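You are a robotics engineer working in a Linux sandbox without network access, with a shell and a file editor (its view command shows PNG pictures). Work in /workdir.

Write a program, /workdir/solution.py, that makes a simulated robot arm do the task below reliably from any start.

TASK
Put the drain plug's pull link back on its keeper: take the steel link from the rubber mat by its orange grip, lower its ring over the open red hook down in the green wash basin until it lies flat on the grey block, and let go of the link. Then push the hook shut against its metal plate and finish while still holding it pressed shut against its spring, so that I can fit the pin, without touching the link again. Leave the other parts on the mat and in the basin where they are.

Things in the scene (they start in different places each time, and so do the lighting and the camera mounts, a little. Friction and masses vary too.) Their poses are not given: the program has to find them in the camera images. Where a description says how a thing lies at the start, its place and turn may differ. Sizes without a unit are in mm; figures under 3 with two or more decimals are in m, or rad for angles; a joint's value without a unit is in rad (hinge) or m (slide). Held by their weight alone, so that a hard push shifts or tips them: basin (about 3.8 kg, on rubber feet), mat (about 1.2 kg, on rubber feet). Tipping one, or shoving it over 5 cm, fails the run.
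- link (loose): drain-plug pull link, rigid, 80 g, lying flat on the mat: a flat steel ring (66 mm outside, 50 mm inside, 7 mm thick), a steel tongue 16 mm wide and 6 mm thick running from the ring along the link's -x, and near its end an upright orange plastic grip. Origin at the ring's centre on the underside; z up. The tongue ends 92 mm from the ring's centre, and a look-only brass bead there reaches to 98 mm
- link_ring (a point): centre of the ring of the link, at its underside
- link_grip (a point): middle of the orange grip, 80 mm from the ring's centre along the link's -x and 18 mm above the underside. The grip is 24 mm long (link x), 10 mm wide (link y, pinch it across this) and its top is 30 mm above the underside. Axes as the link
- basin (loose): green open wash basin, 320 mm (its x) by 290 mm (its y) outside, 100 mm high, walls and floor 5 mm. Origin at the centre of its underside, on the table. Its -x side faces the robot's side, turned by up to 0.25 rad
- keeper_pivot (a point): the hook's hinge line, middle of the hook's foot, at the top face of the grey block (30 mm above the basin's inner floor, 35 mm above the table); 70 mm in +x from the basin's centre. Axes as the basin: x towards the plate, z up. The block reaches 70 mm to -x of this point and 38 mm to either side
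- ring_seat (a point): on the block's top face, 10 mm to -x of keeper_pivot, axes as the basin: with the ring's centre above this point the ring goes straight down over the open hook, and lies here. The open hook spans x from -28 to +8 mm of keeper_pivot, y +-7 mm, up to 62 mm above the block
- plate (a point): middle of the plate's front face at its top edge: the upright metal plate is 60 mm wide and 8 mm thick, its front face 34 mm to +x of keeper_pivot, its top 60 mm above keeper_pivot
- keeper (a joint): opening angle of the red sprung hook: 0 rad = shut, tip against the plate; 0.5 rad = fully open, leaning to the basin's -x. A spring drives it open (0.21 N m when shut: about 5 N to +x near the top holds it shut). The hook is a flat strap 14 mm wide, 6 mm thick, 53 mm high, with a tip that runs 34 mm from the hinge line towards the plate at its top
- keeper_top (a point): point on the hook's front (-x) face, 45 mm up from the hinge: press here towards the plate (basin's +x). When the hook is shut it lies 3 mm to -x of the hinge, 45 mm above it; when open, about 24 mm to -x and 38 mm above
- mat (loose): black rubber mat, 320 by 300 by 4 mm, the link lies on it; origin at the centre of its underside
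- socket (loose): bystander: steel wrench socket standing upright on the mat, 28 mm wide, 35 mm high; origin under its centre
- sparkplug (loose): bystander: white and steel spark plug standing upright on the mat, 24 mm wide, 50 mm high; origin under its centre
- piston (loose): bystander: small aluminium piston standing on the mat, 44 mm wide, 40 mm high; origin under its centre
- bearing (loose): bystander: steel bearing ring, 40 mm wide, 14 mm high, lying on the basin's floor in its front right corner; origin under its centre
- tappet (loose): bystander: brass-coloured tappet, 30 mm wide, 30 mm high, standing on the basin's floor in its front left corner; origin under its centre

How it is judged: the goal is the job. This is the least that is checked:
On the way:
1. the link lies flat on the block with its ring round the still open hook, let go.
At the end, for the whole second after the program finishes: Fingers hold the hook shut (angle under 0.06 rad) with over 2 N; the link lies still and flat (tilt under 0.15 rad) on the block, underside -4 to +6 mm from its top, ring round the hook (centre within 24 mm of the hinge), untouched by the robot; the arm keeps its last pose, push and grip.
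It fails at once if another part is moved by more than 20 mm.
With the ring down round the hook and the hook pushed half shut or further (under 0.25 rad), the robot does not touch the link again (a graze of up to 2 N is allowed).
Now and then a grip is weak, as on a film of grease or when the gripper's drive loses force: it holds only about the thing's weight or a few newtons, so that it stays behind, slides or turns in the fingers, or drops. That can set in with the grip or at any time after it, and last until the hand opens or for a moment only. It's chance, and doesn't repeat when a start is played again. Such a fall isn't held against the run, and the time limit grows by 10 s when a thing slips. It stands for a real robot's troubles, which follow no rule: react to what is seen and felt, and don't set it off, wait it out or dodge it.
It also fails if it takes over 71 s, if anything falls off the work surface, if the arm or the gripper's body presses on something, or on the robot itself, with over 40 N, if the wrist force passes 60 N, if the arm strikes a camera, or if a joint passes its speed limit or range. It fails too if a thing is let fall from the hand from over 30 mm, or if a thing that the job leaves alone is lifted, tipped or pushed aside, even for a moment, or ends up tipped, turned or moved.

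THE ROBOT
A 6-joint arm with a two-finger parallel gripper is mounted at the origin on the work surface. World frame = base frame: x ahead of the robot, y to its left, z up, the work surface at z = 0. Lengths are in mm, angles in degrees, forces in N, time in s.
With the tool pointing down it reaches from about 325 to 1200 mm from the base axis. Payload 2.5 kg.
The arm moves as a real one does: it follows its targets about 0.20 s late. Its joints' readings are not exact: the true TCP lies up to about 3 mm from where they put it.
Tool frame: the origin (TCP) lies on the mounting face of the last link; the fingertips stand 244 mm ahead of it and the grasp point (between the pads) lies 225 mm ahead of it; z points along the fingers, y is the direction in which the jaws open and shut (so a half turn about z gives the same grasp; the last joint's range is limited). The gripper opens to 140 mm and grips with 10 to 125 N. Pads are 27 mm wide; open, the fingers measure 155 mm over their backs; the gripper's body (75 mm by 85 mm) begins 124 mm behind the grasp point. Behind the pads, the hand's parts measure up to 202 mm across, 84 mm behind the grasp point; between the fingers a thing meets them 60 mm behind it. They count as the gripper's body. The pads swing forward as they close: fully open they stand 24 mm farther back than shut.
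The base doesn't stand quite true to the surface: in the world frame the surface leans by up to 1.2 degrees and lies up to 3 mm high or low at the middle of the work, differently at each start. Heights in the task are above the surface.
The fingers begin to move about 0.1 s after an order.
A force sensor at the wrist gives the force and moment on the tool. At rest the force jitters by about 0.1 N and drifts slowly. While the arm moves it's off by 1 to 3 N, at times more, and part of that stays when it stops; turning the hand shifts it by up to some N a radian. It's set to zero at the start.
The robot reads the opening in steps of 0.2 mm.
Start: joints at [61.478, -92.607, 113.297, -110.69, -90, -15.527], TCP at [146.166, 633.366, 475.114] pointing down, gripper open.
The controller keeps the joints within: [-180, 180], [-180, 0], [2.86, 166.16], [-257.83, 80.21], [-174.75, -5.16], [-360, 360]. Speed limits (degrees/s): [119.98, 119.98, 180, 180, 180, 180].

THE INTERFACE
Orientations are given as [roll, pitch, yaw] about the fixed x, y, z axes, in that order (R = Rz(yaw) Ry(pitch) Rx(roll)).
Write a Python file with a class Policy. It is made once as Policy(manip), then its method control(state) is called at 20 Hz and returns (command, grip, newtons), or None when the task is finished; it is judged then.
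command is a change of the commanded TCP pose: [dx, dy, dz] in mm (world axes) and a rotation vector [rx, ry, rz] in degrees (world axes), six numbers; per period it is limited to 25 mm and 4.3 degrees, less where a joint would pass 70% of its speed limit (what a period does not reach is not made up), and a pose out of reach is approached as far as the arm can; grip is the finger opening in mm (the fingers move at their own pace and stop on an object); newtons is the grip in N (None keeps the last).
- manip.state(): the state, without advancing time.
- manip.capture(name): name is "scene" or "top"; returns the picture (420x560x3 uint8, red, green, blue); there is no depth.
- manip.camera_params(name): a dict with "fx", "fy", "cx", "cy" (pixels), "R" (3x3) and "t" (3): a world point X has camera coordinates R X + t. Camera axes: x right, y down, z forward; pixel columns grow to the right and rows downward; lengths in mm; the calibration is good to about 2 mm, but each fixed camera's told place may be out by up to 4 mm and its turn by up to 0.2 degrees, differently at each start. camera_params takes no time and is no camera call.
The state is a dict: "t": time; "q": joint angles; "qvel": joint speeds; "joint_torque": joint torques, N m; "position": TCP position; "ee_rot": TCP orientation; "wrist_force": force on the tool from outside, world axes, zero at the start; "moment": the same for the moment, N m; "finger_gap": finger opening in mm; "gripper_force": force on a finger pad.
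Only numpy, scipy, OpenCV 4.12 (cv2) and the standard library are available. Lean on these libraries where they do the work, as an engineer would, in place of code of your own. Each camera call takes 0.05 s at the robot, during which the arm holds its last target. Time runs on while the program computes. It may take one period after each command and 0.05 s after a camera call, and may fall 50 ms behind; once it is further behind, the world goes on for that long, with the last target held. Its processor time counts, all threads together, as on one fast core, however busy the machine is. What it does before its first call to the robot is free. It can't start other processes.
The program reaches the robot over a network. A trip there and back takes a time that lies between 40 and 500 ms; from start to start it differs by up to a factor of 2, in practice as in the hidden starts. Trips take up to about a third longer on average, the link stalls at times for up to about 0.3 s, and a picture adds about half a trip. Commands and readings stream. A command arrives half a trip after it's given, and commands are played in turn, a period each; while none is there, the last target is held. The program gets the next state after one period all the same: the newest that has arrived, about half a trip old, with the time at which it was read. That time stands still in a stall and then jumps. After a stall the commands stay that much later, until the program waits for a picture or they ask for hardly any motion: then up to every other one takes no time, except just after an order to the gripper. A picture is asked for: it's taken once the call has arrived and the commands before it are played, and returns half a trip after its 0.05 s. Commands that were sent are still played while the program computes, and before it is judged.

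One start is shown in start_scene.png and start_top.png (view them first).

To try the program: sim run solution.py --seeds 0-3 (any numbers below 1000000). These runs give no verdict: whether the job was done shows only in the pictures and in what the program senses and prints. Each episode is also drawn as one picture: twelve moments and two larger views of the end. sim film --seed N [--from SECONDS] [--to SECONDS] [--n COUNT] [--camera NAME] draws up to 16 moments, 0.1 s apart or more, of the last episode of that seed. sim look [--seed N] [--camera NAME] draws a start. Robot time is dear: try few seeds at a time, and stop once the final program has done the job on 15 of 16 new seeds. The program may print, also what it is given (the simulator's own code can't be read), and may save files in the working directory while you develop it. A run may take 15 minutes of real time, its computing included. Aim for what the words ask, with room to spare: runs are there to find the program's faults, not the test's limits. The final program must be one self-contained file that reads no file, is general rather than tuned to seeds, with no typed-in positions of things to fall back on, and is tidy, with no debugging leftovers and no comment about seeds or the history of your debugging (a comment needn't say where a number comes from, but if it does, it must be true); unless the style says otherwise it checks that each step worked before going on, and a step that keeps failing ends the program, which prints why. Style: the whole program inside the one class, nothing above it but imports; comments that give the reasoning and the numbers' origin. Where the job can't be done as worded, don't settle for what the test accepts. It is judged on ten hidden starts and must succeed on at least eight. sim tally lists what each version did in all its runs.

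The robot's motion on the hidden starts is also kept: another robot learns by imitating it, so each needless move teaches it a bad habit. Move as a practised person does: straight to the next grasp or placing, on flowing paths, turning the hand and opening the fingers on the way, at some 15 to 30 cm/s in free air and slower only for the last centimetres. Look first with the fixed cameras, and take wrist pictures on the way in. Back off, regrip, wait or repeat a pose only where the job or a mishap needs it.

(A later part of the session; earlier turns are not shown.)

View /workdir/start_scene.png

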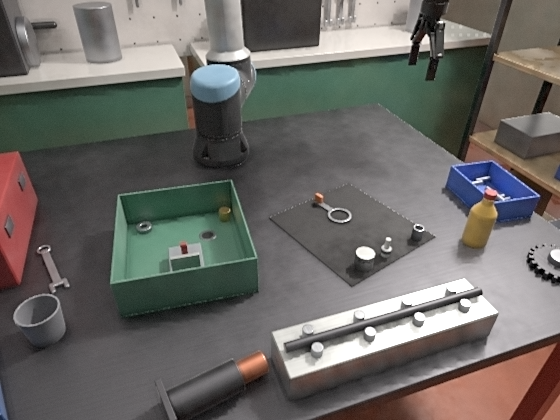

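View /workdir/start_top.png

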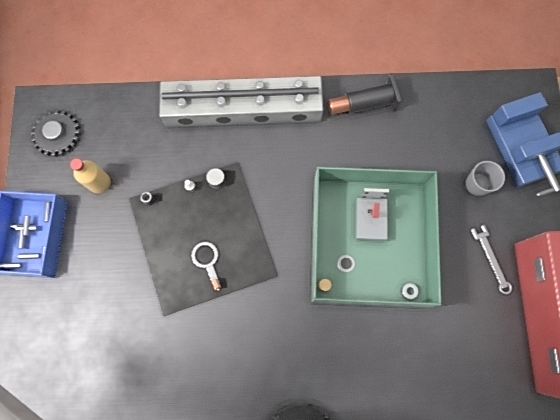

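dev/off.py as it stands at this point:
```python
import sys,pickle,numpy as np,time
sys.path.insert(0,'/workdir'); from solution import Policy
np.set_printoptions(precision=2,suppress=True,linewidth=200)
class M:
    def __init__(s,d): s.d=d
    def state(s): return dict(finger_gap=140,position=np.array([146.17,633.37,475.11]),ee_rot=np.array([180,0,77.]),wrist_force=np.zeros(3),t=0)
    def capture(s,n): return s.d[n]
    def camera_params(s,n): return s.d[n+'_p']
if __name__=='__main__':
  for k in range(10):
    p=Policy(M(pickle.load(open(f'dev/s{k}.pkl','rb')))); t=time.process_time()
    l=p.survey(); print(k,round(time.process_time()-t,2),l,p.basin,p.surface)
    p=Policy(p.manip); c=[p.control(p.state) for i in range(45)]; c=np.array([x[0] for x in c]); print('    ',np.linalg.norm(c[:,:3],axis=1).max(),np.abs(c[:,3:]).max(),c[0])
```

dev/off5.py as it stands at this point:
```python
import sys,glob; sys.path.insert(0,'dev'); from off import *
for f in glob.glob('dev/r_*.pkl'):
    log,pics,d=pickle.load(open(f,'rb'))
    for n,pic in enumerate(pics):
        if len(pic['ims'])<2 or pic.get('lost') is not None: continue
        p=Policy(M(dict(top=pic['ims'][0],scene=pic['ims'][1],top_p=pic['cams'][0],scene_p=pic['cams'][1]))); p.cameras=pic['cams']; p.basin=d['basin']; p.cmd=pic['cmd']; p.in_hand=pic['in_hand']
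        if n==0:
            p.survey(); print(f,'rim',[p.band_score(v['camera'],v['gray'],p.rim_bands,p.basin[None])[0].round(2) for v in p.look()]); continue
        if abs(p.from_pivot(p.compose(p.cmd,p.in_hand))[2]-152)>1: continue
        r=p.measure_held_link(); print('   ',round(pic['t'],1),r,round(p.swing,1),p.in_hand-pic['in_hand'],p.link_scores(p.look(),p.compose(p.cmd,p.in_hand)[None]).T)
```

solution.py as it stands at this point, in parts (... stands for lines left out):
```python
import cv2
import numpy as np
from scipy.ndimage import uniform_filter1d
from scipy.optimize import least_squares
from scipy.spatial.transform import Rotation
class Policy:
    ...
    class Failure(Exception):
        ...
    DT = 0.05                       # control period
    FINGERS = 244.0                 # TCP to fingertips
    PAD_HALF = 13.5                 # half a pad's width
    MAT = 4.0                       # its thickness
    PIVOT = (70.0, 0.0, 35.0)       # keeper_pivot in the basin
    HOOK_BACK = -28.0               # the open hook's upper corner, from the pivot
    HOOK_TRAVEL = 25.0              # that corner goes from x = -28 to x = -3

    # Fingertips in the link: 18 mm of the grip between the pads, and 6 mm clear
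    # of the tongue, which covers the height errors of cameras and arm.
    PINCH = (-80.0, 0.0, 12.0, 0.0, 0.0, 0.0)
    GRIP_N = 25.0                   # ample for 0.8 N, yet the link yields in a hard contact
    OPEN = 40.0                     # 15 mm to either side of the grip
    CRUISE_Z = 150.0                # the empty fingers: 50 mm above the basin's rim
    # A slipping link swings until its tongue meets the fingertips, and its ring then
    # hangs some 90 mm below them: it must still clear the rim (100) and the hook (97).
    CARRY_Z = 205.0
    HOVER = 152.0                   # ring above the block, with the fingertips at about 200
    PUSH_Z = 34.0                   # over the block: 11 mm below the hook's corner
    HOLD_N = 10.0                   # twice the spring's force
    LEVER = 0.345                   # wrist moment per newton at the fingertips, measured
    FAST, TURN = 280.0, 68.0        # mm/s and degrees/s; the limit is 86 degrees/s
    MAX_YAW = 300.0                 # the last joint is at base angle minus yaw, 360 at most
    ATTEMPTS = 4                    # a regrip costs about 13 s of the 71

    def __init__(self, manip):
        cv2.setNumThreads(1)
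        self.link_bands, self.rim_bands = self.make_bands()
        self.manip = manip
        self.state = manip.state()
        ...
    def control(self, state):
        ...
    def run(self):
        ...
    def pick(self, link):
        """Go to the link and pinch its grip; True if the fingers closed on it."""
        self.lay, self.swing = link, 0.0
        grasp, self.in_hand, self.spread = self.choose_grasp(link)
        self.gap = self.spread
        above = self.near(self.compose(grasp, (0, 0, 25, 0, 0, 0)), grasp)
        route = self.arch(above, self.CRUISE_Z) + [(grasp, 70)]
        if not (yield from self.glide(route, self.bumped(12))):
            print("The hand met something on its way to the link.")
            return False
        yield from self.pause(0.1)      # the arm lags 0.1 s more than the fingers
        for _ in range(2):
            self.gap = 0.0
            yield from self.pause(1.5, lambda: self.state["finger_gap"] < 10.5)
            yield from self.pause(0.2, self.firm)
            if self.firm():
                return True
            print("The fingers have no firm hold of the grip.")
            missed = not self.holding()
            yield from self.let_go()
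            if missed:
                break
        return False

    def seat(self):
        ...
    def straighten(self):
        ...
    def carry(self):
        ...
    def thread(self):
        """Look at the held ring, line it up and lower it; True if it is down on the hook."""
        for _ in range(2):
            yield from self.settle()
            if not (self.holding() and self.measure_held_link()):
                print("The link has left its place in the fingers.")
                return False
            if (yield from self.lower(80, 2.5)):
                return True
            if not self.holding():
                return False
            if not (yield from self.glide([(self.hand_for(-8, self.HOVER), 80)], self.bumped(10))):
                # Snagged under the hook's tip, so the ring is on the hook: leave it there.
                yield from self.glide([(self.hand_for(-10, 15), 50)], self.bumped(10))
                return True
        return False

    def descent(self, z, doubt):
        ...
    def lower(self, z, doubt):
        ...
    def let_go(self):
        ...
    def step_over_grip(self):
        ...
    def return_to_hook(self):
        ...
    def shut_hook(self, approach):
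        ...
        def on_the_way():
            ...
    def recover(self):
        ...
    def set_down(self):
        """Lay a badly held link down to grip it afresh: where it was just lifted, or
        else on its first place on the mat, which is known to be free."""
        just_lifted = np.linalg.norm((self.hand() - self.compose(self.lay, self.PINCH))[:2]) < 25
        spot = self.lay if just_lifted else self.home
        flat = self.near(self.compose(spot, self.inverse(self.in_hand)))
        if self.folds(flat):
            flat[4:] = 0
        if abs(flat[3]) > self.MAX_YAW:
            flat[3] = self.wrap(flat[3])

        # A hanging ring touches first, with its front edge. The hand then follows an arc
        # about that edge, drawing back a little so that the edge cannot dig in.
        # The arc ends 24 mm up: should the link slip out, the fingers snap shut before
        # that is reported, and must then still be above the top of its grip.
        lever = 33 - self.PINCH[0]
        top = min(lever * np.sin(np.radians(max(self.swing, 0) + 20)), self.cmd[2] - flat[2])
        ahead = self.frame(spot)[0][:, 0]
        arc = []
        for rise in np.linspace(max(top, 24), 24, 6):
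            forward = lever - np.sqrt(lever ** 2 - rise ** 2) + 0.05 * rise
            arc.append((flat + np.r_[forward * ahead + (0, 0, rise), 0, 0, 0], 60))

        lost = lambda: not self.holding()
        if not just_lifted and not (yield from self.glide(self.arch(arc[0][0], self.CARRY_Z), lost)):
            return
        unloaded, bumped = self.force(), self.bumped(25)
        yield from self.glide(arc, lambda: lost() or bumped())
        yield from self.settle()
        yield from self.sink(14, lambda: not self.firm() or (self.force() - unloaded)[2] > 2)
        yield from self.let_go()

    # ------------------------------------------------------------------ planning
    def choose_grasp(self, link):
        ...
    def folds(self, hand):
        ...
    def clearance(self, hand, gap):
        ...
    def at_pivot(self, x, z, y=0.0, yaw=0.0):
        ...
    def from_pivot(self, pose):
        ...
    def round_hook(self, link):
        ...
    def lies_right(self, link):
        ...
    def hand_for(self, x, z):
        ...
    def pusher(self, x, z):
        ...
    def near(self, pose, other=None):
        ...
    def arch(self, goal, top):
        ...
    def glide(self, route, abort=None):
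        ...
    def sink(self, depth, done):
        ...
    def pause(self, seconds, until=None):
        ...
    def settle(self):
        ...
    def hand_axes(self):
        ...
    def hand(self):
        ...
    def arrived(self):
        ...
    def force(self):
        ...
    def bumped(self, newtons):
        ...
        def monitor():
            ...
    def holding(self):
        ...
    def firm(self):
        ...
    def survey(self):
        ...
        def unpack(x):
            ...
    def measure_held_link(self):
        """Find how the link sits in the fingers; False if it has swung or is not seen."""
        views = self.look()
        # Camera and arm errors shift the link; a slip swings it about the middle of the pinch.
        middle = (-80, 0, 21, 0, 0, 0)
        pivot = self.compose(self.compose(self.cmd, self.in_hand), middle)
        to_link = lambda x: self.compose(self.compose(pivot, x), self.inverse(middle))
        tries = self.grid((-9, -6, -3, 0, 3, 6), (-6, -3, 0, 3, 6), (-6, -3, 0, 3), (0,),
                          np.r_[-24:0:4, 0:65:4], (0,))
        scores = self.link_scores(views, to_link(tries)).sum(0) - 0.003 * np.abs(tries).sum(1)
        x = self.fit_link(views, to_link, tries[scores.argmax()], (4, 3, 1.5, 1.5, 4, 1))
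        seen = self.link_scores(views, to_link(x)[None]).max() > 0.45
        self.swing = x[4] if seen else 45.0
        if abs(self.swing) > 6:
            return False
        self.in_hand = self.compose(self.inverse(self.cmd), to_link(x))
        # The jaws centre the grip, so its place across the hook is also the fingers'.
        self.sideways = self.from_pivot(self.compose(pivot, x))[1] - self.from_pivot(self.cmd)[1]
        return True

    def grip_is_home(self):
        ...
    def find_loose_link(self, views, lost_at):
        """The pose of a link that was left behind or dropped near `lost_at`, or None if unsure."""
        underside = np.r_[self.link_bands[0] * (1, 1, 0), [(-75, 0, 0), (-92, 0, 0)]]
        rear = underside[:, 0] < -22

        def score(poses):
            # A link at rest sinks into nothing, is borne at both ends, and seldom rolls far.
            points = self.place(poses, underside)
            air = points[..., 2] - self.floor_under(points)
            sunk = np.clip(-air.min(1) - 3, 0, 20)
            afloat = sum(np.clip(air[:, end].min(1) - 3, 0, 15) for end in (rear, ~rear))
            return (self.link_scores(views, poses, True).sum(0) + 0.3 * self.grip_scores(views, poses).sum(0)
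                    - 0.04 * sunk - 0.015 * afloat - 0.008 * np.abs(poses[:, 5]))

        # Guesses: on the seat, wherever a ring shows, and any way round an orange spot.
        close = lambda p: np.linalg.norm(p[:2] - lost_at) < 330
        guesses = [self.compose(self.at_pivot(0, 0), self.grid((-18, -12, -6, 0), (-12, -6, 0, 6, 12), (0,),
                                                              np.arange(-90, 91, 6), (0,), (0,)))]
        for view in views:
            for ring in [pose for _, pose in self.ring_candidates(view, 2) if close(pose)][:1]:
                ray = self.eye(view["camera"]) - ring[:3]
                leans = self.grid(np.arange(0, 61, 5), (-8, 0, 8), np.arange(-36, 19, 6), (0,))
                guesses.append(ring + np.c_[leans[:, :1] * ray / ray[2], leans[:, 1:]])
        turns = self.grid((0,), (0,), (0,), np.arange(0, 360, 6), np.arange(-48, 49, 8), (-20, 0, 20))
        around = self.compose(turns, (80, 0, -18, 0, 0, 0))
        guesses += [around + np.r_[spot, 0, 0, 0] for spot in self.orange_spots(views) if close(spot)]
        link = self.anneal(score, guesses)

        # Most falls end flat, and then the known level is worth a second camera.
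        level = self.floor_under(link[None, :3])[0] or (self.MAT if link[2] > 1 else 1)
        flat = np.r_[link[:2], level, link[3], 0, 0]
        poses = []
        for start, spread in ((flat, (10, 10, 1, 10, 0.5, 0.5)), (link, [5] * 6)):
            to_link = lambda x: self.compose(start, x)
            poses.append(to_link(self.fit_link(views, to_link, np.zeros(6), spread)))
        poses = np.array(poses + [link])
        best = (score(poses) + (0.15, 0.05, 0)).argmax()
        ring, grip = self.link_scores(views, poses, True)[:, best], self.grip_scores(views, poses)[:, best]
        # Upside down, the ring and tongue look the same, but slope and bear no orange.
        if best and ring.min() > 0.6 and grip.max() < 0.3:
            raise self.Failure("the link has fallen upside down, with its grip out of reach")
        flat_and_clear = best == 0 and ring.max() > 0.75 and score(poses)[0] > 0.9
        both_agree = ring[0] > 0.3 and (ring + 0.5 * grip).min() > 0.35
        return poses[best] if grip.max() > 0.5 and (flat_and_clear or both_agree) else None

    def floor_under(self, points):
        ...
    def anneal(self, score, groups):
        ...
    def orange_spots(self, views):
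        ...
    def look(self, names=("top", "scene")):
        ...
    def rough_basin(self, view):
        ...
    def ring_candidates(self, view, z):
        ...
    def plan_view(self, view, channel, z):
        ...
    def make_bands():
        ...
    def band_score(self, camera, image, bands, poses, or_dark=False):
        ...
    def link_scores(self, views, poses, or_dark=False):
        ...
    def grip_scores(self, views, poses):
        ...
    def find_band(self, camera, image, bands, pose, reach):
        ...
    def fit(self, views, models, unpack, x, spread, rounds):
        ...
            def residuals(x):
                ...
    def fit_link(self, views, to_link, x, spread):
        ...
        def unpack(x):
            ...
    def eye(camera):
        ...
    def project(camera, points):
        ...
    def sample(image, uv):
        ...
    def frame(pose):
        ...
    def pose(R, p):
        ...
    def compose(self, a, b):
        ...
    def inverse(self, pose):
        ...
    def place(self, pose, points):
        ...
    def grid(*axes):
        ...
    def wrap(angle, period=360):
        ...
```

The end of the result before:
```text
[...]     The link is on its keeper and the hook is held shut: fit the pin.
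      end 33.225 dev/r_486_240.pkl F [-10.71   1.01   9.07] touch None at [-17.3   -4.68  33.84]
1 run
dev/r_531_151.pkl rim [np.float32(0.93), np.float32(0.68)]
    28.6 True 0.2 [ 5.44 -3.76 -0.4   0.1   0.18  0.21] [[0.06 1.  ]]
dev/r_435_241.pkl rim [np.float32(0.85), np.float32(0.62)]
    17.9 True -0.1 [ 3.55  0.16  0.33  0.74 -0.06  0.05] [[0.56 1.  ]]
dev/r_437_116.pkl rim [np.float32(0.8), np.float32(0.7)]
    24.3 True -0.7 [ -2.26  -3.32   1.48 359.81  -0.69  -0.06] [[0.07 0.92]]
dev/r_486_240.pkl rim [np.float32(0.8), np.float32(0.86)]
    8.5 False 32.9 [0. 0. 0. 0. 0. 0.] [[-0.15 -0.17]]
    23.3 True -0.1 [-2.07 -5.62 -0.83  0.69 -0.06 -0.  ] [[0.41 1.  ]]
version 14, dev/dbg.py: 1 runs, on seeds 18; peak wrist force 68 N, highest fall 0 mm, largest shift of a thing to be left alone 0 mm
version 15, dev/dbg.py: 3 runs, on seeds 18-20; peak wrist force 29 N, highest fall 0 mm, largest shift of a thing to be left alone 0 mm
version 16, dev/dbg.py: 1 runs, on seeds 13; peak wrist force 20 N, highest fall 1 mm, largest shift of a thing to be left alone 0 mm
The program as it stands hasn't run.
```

```bash
cd /workdir; python3 - <<'E'
import pickle,numpy as np
for f in ('531_151','437_116'):
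    log,pics,d=pickle.load(open(f'dev/r_{f}.pkl','rb')); last=None; print(f,[round(p['t'],1) for p in pics])
    for tag,s,c,g in log:
        key=(tag,round(s['finger_gap']) if s['finger_gap']<12 else 99,int(s['gripper_force']//12))
        if key!=last and 3<s['t']<27: print('%.2f'%s['t'],tag,c[:4].round(1),'z %.0f'%(s['position'][2]-244),'gap %.1f %.1f'%(s['finger_gap'],s['gripper_force']),s['wrist_force'].round(0))
        last=key
E
```

```text
531_151 [0.0, 14.1, 22.3, 28.6, 34.2]
3.31 pick/pause [451.1 342.1  16.   42.6] z 86 gap 40.0 0.0 [ 0. -0. -0.]
4.11 seat/carry/glide [451.1 342.1  18.   42.6] z 14 gap 8.9 25.0 [ 2. -3.  7.]
4.64 seat/carry/glide [451.8 336.5 147.7  42.6] z 15 gap 9.8 7.2 [ 0.  0. -1.]
4.70 recover/set_down/glide [451.6 336.4 147.3  42.6] z 16 gap 9.8 3.6 [ 0.  0. -2.]
4.86 recover/set_down/glide [450.6 335.7 145.6  42.6] z 31 gap 8.7 27.4 [ 0.  0. -2.]
7.21 recover/set_down/settle/pause [448.3 339.5  40.   42.6] z 61 gap 8.7 27.4 [-0.  0. -0.]
7.72 recover/set_down/sink [448.3 339.5  40.   42.6] z 39 gap 8.7 27.4 [ 0.  0. -1.]
12.12 recover/set_down/let_go/pause [448.3 339.5  26.6  42.6] z 26 gap 8.7 27.6 [0. 0. 0.]
12.54 recover/glide [448.3 339.5  28.   42.6] z 24 gap 20.6 0.0 [ 0.  0. -0.]
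13.48 recover/settle/pause [448.3 339.5 150.   42.6] z 87 gap 40.0 0.0 [1. 1. 1.]
14.06 pick/glide [447.7 340.4 148.8  42.6] z 146 gap 40.0 0.0 [ 0. -0.  0.]
16.46 pick/pause [443.3 347.5  13.3  42.6] z 40 gap 40.0 0.0 [ 0.  0. -0.]
17.10 pick/pause [443.3 347.5  13.3  42.6] z 11 gap 13.8 24.9 [-2. -2. 10.]
18.24 pick/let_go/pause [443.3 347.5  13.3  42.6] z 11 gap 13.8 25.5 [-5. -3. 16.]
18.61 pick/let_go/pause [443.3 347.5  13.3  42.6] z 11 gap 16.0 2.4 [0. 1. 2.]
18.67 pick/pause [443.3 347.5  13.3  42.6] z 11 gap 29.7 0.0 [ 0. -0.  0.]
19.16 pick/pause [443.3 347.5  13.3  42.6] z 11 gap 13.8 25.8 [-1. -1.  5.]
20.32 pick/let_go/pause [443.3 347.5  13.3  42.6] z 11 gap 13.8 25.7 [-1. -1.  4.]
20.76 recover/glide [443.3 347.5  14.7  42.6] z 11 gap 23.8 0.0 [0. 0. 0.]
21.75 recover/settle/pause [443.3 347.5 150.   42.6] z 87 gap 40.0 0.0 [ 1.  0. -1.]
22.28 pick/glide [442.6 348.2 148.7  42.8] z 146 gap 40.0 0.0 [ 0. -0. -0.]
24.58 pick/pause [437.  353.7  14.3  44.2] z 45 gap 40.0 0.0 [-0.  0. -1.]
25.22 seat/carry/glide [437.  353.7  16.3  44.2] z 13 gap 8.9 28.5 [ 4. -4. 12.]
437_116 [0.0, 7.2, 12.6, 17.9, 24.3, 28.9]
3.58 pick/pause [607.8 335.5  16.    8.6] z 64 gap 40.0 0.0 [ 1.  0. -1.]
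4.25 pick/pause [607.8 335.5  16.    8.6] z 19 gap 9.5 10.0 [-1. -0.  6.]
4.33 seat/carry/glide [607.8 335.5  18.    8.6] z 19 gap 8.7 27.8 [-4. -2. 10.]
4.77 seat/carry/glide [607.8 335.3 107.    8.6] z 20 gap 10.2 0.0 [ 0.  0. -1.]
4.83 recover/set_down/glide [607.4 335.3 106.9   8.6] z 23 gap 10.2 0.0 [-0. -0. -1.]
5.28 recover/set_down/glide [589.3 332.6 101.4   8.6] z 97 gap 0.7 0.0 [0. 0. 2.]
5.33 recover/set_down/settle/pause [589.3 332.6 101.4   8.6] z 101 gap 0.0 0.0 [ 1. -0.  2.]
5.82 recover/set_down/let_go/pause [589.3 332.6 101.4   8.6] z 105 gap 0.0 0.0 [-0. -0. -0.]
6.13 recover/set_down/let_go/pause [589.3 332.6 101.4   8.6] z 104 gap 0.9 0.0 [ 0. -0. -0.]
6.17 recover/set_down/let_go/pause [589.3 332.6 101.4   8.6] z 104 gap 8.0 0.0 [ 0. -0. -0.]
6.21 recover/set_down/let_go/pause [589.3 332.6 101.4   8.6] z 104 gap 18.2 0.0 [ 0. -0. -0.]
6.26 recover/glide [589.3 332.6 102.8   8.6] z 104 gap 30.6 0.0 [ 0. -0. -0.]
6.83 recover/settle/pause [589.3 332.6 150.    8.6] z 118 gap 40.0 0.0 [ 0.  0. -1.]
7.23 pick/glide [591.1 333.1 149.6   8.6] z 150 gap 40.0 0.0 [ 0. -0. -0.]
9.26 pick/pause [607.7 337.7  16.    9. ] z 39 gap 40.0 0.0 [-1. -0. -1.]
9.82 seat/carry/glide [607.7 337.7  18.    9. ] z 19 gap 8.7 27.5 [-2. -1.  5.]
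10.06 seat/carry/glide [607.7 337.7  51.    9. ] z 19 gap 9.3 12.1 [ 1.  0. -0.]
10.12 recover/set_down/glide [607.3 337.6  51.    9. ] z 19 gap 9.8 2.7 [ 0.  0. -1.]
10.39 recover/set_down/glide [602.9 336.9  46.1   9. ] z 40 gap 9.3 0.0 [-0. -0.  0.]
10.44 recover/set_down/glide [602.6 336.9  45.3   9. ] z 45 gap 0.4 0.0 [ 1. -0.  1.]
10.51 recover/set_down/settle/pause [602.6 336.9  45.3   9. ] z 49 gap 0.0 0.0 [0. 0. 0.]
10.82 recover/set_down/let_go/pause [602.6 336.9  45.3   9. ] z 50 gap 0.0 0.0 [-0.  1. -1.]
11.21 recover/glide [602.6 336.9  46.8   9. ] z 48 gap 20.2 0.0 [ 0.  0. -0.]
12.04 recover/settle/pause [602.6 336.9 150.    9. ] z 106 gap 40.0 0.0 [-0.  0. -1.]
12.56 pick/glide [603.1 337.3 148.4   9. ] z 151 gap 40.0 0.0 [ 0. -0. -0.]
14.56 pick/pause [606.6 340.5  15.3   9.4] z 35 gap 40.0 0.0 [-0.  0. -1.]
15.16 seat/carry/glide [606.6 340.5  17.3   9.4] z 19 gap 8.7 27.3 [-1. -1.  4.]
15.56 seat/carry/glide [606.6 340.3 106.3   9.4] z 20 gap 10.0 2.1 [ 0.  0. -1.]
15.61 recover/set_down/glide [606.2 340.3 106.2   9.4] z 21 gap 10.0 2.0 [ 1. -0. -0.]
15.96 recover/set_down/glide [596.8 338.7 103.4   9.4] z 48 gap 0.7 0.0 [ 0. -1. -2.]
16.01 recover/set_down/settle/pause [596.8 338.7 103.4   9.4] z 58 gap 0.0 0.0 [ 1.  0. -2.]
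16.56 recover/set_down/let_go/pause [596.8 338.7 103.4   9.4] z 106 gap 0.0 0.0 [ 0.  0. -0.]
16.91 recover/set_down/let_go/pause [596.8 338.7 103.4   9.4] z 106 gap 12.0 0.0 [ 0.  0. -0.]
16.96 recover/glide [596.8 338.7 104.8   9.4] z 106 gap 24.4 0.0 [ 0.  0. -0.]
17.51 recover/settle/pause [596.8 338.7 150.    9.4] z 120 gap 40.0 0.0 [-0. -0. -1.]
17.94 pick/glide [597.9 339.2 148.8   9.5] z 151 gap 40.0 0.0 [ 0. -0. -0.]
19.99 pick/pause [606.1 342.9  15.6   9.6] z 36 gap 40.0 0.0 [ 0. -1. -1.]
20.57 seat/carry/glide [606.1 342.9  17.6   9.6] z 19 gap 8.7 27.3 [-1. -0.  3.]
23.87 seat/thread/settle/pause [ 419.6 -112.1  199.   167.5] z 201 gap 8.7 26.8 [-1. -0. -1.]
24.33 seat/thread/lower/glide [ 419.6 -112.2  197.9  167.5] z 196 gap 8.7 26.8 [-0. -0. -2.]
```

```bash
cd /workdir; python3 - <<'E'
s=open('solution.py').read()
def between(a,b,new):
    global s
    i=s.index(a); j=s.index(b,i); s=s[:i]+new+s[j:]
def rep(a,b):
    global s
    assert a in s,a
    s=s.replace(a,b)
rep("18 mm of the grip between the pads, and 6 mm clear","16 mm of the grip between the pads, and 8 mm clear")
rep("(-80.0, 0.0, 12.0,","(-80.0, 0.0, 14.0,")
rep("middle = (-80, 0, 21,","middle = (-80, 0, 22,")
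rep("ATTEMPTS = 4                    # a regrip costs about 13 s of the 71","ATTEMPTS = 5                    # a regrip costs 5 to 14 s of the 71")
between("        for _ in range(2):\n            self.gap = 0.0","    def seat",'''        closed = lambda: self.state["finger_gap"] < 10.5 or self.state["gripper_force"] > 10
        for _ in range(2):
            self.gap = 0.0
            yield from self.pause(1.5, closed)
            yield from self.pause(0.2, self.firm)
            if self.firm():
                return True
            print("The fingers have no firm hold of the grip.")
            missed, on_tongue = not self.holding(), self.state["finger_gap"] > 12
            yield from self.let_go()
            if missed:
                break
            if on_tongue:
                yield from self.glide([(self.cmd + (0, 0, 6, 0, 0, 0), 60)])
                self.in_hand[2] -= 6
        return False

''')
rep("The arc ends 24 mm up","The arc ends 22 mm up")
rep("np.linspace(max(top, 24), 24, 6)","np.linspace(max(top, 22), 22, 6)")
rep("(0, 0, rise), 0, 0, 0], 60))","(0, 0, rise), 0, 0, 0], 60 if arc else 150))")
rep('''        yield from self.glide(arc, lambda: lost() or bumped())
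        yield from self.settle()
        yield from self.sink(14, lambda: not self.firm() or (self.force() - unloaded)[2] > 2)
''','''        yield from self.glide(arc, lambda: lost() or bumped())
        if lost():
            return
        yield from self.settle()
        yield from self.sink(10, lambda: not self.firm() or (self.force() - unloaded)[2] > 2)
''')
between("        # Most falls end flat","            to_link = lambda x: self.compose(start",'''        # Most falls end flat. Where the level is known, in the basin and near the link's
        # first place on the mat, it is worth a second camera; elsewhere it is 0 or 4 mm.
        on_mat = np.linalg.norm((link - self.home)[:2]) < 60
        level = self.floor_under(link[None, :3])[0] or (self.MAT if on_mat else 0)
        flat = np.r_[link[:2], level or self.MAT / 2, link[3], 0, 0]
        poses = []
        for start, spread in ((flat, (10, 10, 0.2 if level else 2, 10, 0.3, 0.3)), (link, [5] * 6)):
''')
rep("flat_and_clear = best == 0 and ring.max()","flat_and_clear = best == 0 and level > 0 and ring.max()")
open('solution.py','w').write(s)
E
cat > dev/off6.py <<'E'
import sys,glob; sys.path.insert(0,'dev'); from off import *
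for f in glob.glob('dev/r_*.pkl'):
    log,pics,d=pickle.load(open(f,'rb'))
    for n,pic in enumerate(pics):
        if len(pic['ims'])<2: continue
        p=Policy(M(dict(top=pic['ims'][0],scene=pic['ims'][1],top_p=pic['cams'][0],scene_p=pic['cams'][1]))); p.cameras=pic['cams']; p.basin=d['basin']
        if n==0: home=p.survey(); print(f,home); continue
        p.home=home
        if pic['cmd'][2]<160: print('   ',round(pic['t'],1),p.find_loose_link(p.look(),pic['cmd'][:2]))
E
OMP_NUM_THREADS=1 python3 dev/off6.py; python3 -m pyflakes solution.py 2>&1 | head; awk 'length>110' solution.py; sim run solution.py --seeds 100-107 | grep -v drawn
```

```text
dev/r_531_151.pkl [392.2  287.93   4.   222.59   0.     0.  ]
    14.1 [ 387.94  291.13    3.96 -137.92    0.03   -0.01]
    22.3 [ 381.45  296.78    3.9  -135.91   -0.06   -0.02]
dev/r_435_241.pkl [383.97 241.07   4.   282.78   0.     0.  ]
    11.7 [381.08 239.15   4.01 -77.34   0.18   0.01]
dev/r_437_116.pkl [528.74 323.48   4.   188.61   0.     0.  ]
    7.2 [ 528.62  325.24    4.01 -171.13   -0.02   -0.03]
    12.6 [ 528.25  326.91    3.98 -170.76   -0.04   -0.02]
    17.9 [ 527.67  329.39    3.96 -170.57    0.     -0.05]
dev/r_486_240.pkl [537.78 202.91   4.   174.43   0.     0.  ]
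    16.3 [542.38 206.46   3.97 172.97  -0.    -0.03]
seed 100: ran (21.12 s, 0.1 s of it while the program computed)
  peaks (forces smoothed over 0.04 s; joint_speed as a share of its limit): {'wrist_N': 20.3, 'joint_speed': 0.35}
  printed:
    The link is on its keeper and the hook is held shut: fit the pin.
seed 101: ran (20.85 s, 0.1 s of it while the program computed)
  peaks (forces smoothed over 0.04 s; joint_speed as a share of its limit): {'wrist_N': 25.54, 'joint_speed': 0.4}
  printed:
    The link is on its keeper and the hook is held shut: fit the pin.
seed 102: ran (21.19 s, 0.11 s of it while the program computed)
  peaks (forces smoothed over 0.04 s; joint_speed as a share of its limit): {'wrist_N': 20.12, 'joint_speed': 0.4}
  printed:
    The link is on its keeper and the hook is held shut: fit the pin.
seed 103: ran (30.12 s, 0.38 s of it while the program computed)
  peaks (forces smoothed over 0.04 s; joint_speed as a share of its limit): {'wrist_N': 17.51, 'joint_speed': 0.4}
  printed:
    The link slipped or caught on its way.
    The link is on its keeper and the hook is held shut: fit the pin.
seed 104: ran (21.62 s, 0.13 s of it while the program computed)
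  peaks (forces smoothed over 0.04 s; joint_speed as a share of its limit): {'wrist_N': 19.46, 'joint_speed': 0.37}
  printed:
    The link is on its keeper and the hook is held shut: fit the pin.
seed 105: ran (21.3 s, 0.07 s of it while the program computed)
  peaks (forces smoothed over 0.04 s; joint_speed as a share of its limit): {'wrist_N': 20.95, 'joint_speed': 0.37}
  printed:
    The link is on its keeper and the hook is held shut: fit the pin.
seed 106: ran (19.36 s, 0.07 s of it while the program computed)
  peaks (forces smoothed over 0.04 s; joint_speed as a share of its limit): {'wrist_N': 14.03, 'joint_speed': 0.54}
  printed:
    The link is on its keeper and the hook is held shut: fit the pin.
seed 107: ran (28.59 s, 0.42 s of it while the program computed)
  peaks (forces smoothed over 0.04 s; joint_speed as a share of its limit): {'wrist_N': 22.9, 'joint_speed': 0.36}
  printed:
    The link slipped or caught on its way.
    The link is on its keeper and the hook is held shut: fit the pin.
8 run
```

```bash
cd /workdir; sim run solution.py --seeds 108-115 | grep -v drawn; sim tally | tail -3; python3 - <<'E'
import cv2,glob,numpy as np,os
T=[]
for s in range(100,116):
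    f=max(glob.glob(f'pics/film_*_{s}.png'),key=os.path.getmtime); im=cv2.imread(f)[675:,600:]
    b,g,r=cv2.split(im.astype(int)); m=((g-r>15)&(g-b>8)).astype(np.uint8); m[:170]=0
    n,l,st,c=cv2.connectedComponentsWithStats(m); sub=[k for k in range(1,n) if st[k,1]>160 and st[k,1]+st[k,3]>240]; k=max(sub,key=lambda k:st[k,4])
    x,y,w,h,_=st[k]; t=cv2.getRectSubPix(im,(110,110),(float(x+w/2),float(y+h*.45)))
    t=cv2.resize(t,None,fx=4,fy=4,interpolation=cv2.INTER_CUBIC); cv2.putText(t,str(s),(4,20),0,.7,(0,255,255),2); T.append(t)
cv2.imwrite('dev/z.png',np.vstack([np.hstack(T[i:i+4]) for i in range(0,16,4)]))
E
```

View /workdir/dev/z.png

```text
seed 108: ran (21.62 s, 0.1 s of it while the program computed)
  peaks (forces smoothed over 0.04 s; joint_speed as a share of its limit): {'wrist_N': 16.72, 'joint_speed': 0.38}
  printed:
    The link is on its keeper and the hook is held shut: fit the pin.
seed 109: ran (19.9 s, 0.1 s of it while the program computed)
  peaks (forces smoothed over 0.04 s; joint_speed as a share of its limit): {'wrist_N': 17.75, 'joint_speed': 0.3}
  printed:
    The link is on its keeper and the hook is held shut: fit the pin.
seed 110: ran (19.12 s, 0.1 s of it while the program computed)
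  peaks (forces smoothed over 0.04 s; joint_speed as a share of its limit): {'wrist_N': 20.44, 'joint_speed': 0.45}
  printed:
    The link is on its keeper and the hook is held shut: fit the pin.
seed 111: ran (21.05 s, 0.09 s of it while the program computed)
  peaks (forces smoothed over 0.04 s; joint_speed as a share of its limit): {'wrist_N': 18.27, 'joint_speed': 0.36}
  printed:
    The link is on its keeper and the hook is held shut: fit the pin.
seed 112: ran (33.52 s, 0.4 s of it while the program computed)
  peaks (forces smoothed over 0.04 s; joint_speed as a share of its limit): {'wrist_N': 29.88, 'joint_speed': 0.36}
  printed:
    The link slipped or caught on its way.
    The link is on its keeper and the hook is held shut: fit the pin.
seed 113: ran (20.78 s, 0.08 s of it while the program computed)
  peaks (forces smoothed over 0.04 s; joint_speed as a share of its limit): {'wrist_N': 22.72, 'joint_speed': 0.53}
  printed:
    The link is on its keeper and the hook is held shut: fit the pin.
seed 114: ran (20.54 s, 0.1 s of it while the program computed)
  peaks (forces smoothed over 0.04 s; joint_speed as a share of its limit): {'wrist_N': 19.09, 'joint_speed': 0.28}
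  printed:
    The link is on its keeper and the hook is held shut: fit the pin.
seed 115: ran (19.12 s, 0.08 s of it while the program computed)
  peaks (forces smoothed over 0.04 s; joint_speed as a share of its limit): {'wrist_N': 18.07, 'joint_speed': 0.41}
  printed:
    The link is on its keeper and the hook is held shut: fit the pin.
8 run
version 15, dev/dbg.py: 3 runs, on seeds 18-20; peak wrist force 29 N, highest fall 0 mm, largest shift of a thing to be left alone 0 mm
version 16, dev/dbg.py: 1 runs, on seeds 13; peak wrist force 20 N, highest fall 1 mm, largest shift of a thing to be left alone 0 mm
version 17, solution.py as it stands: 16 runs, on seeds 100-115; peak wrist force 30 N, highest fall 3 mm, largest shift of a thing to be left alone 0 mm
```

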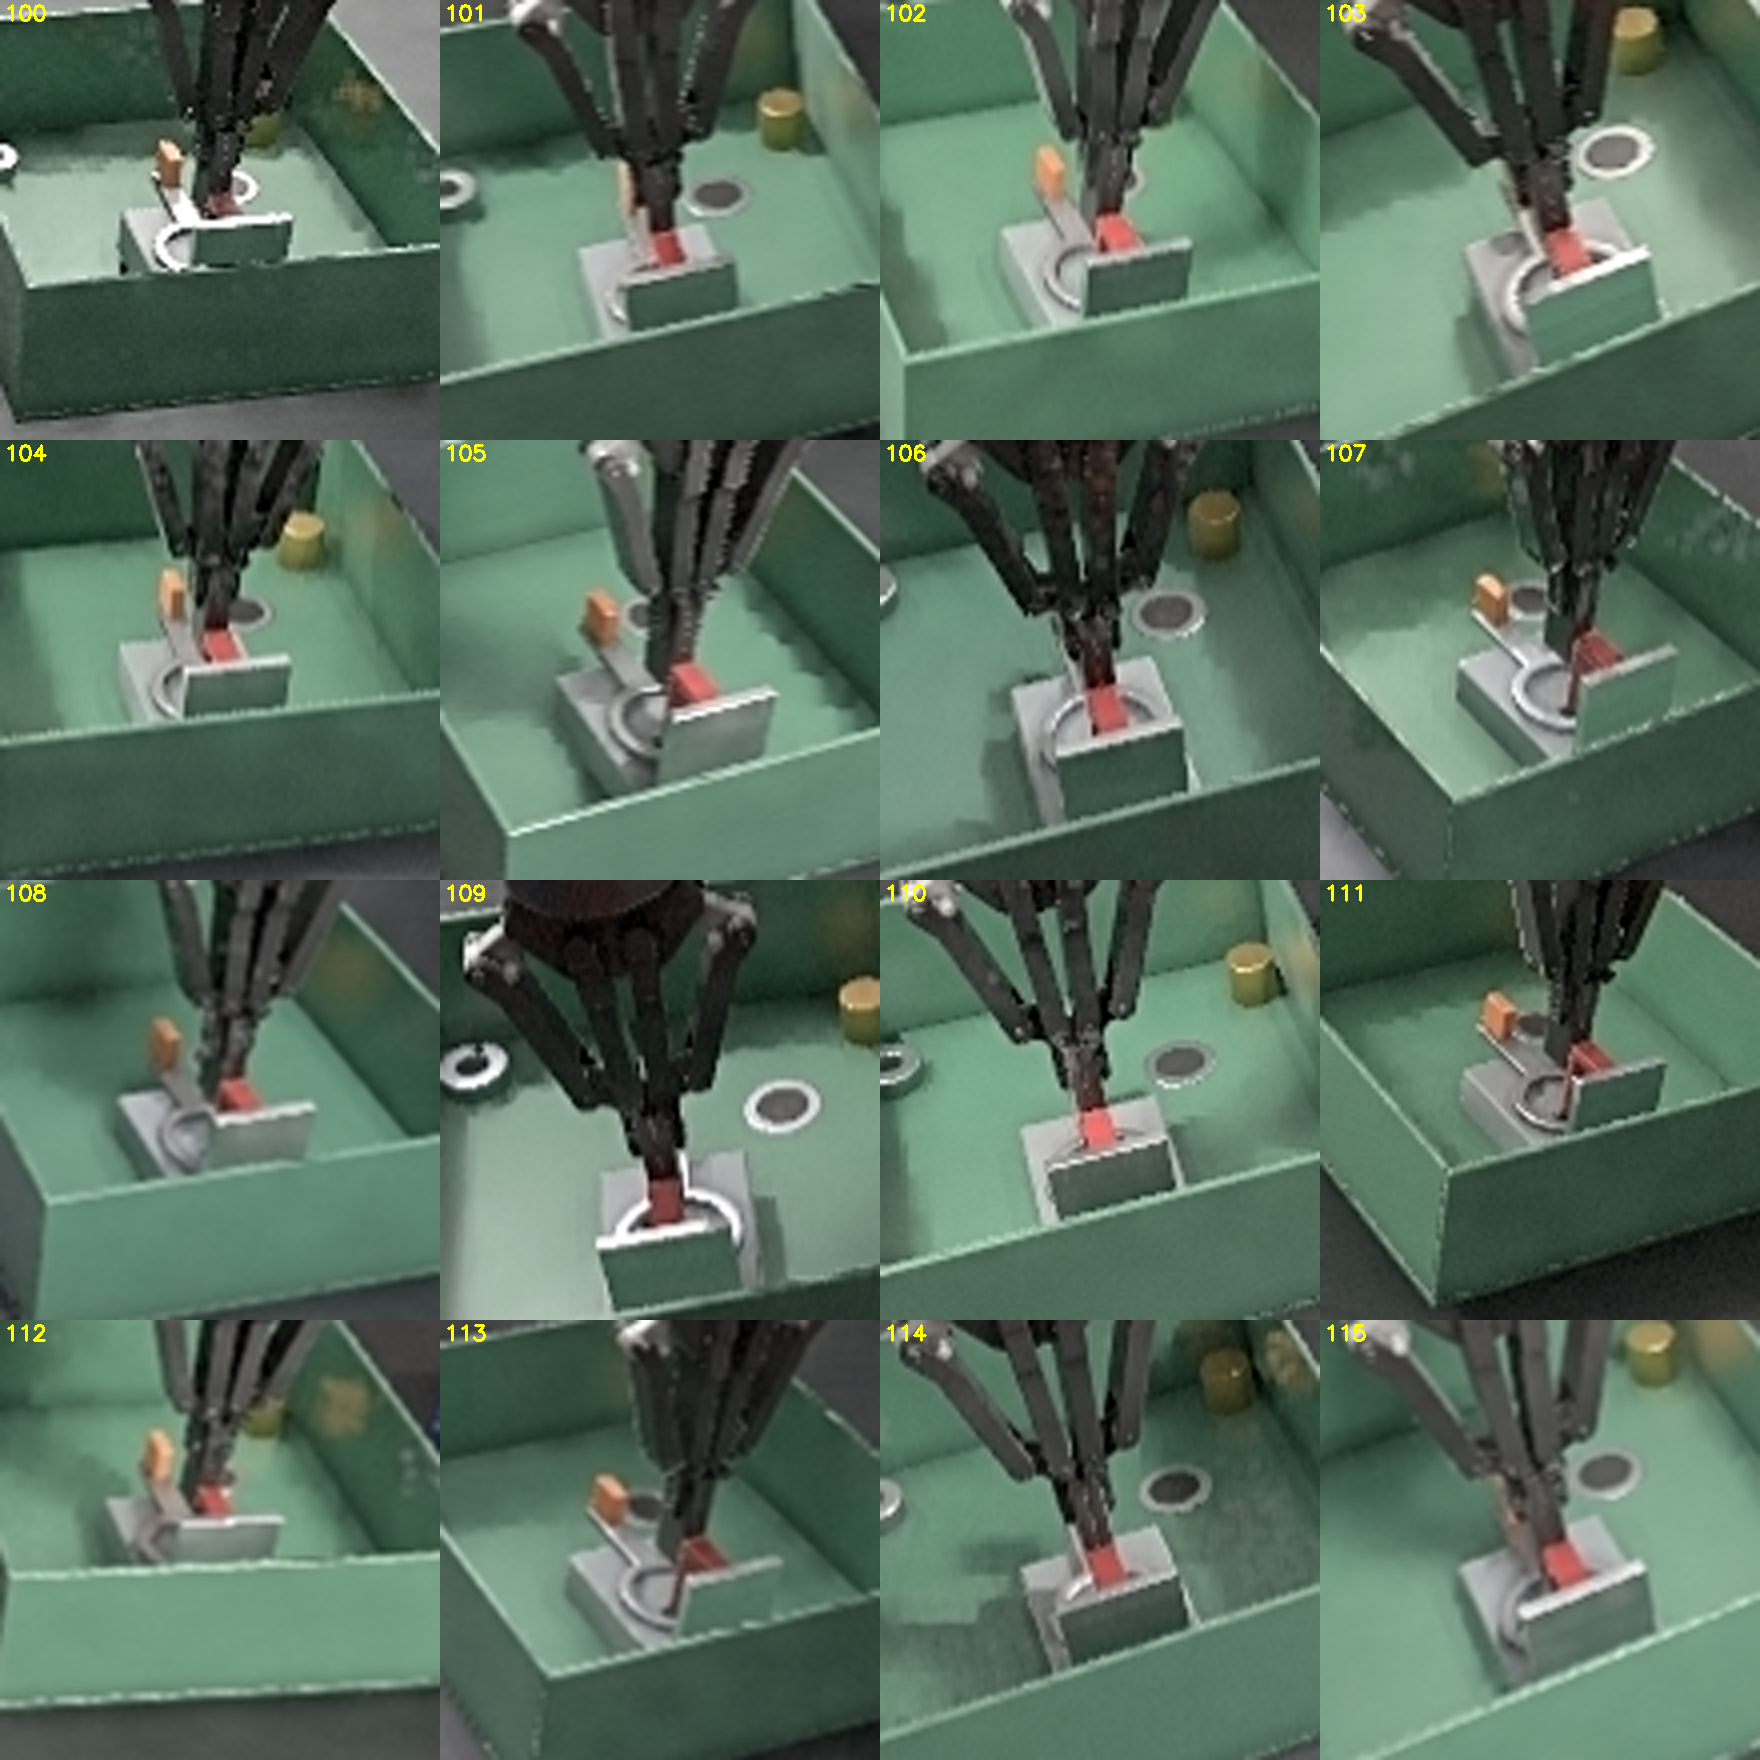

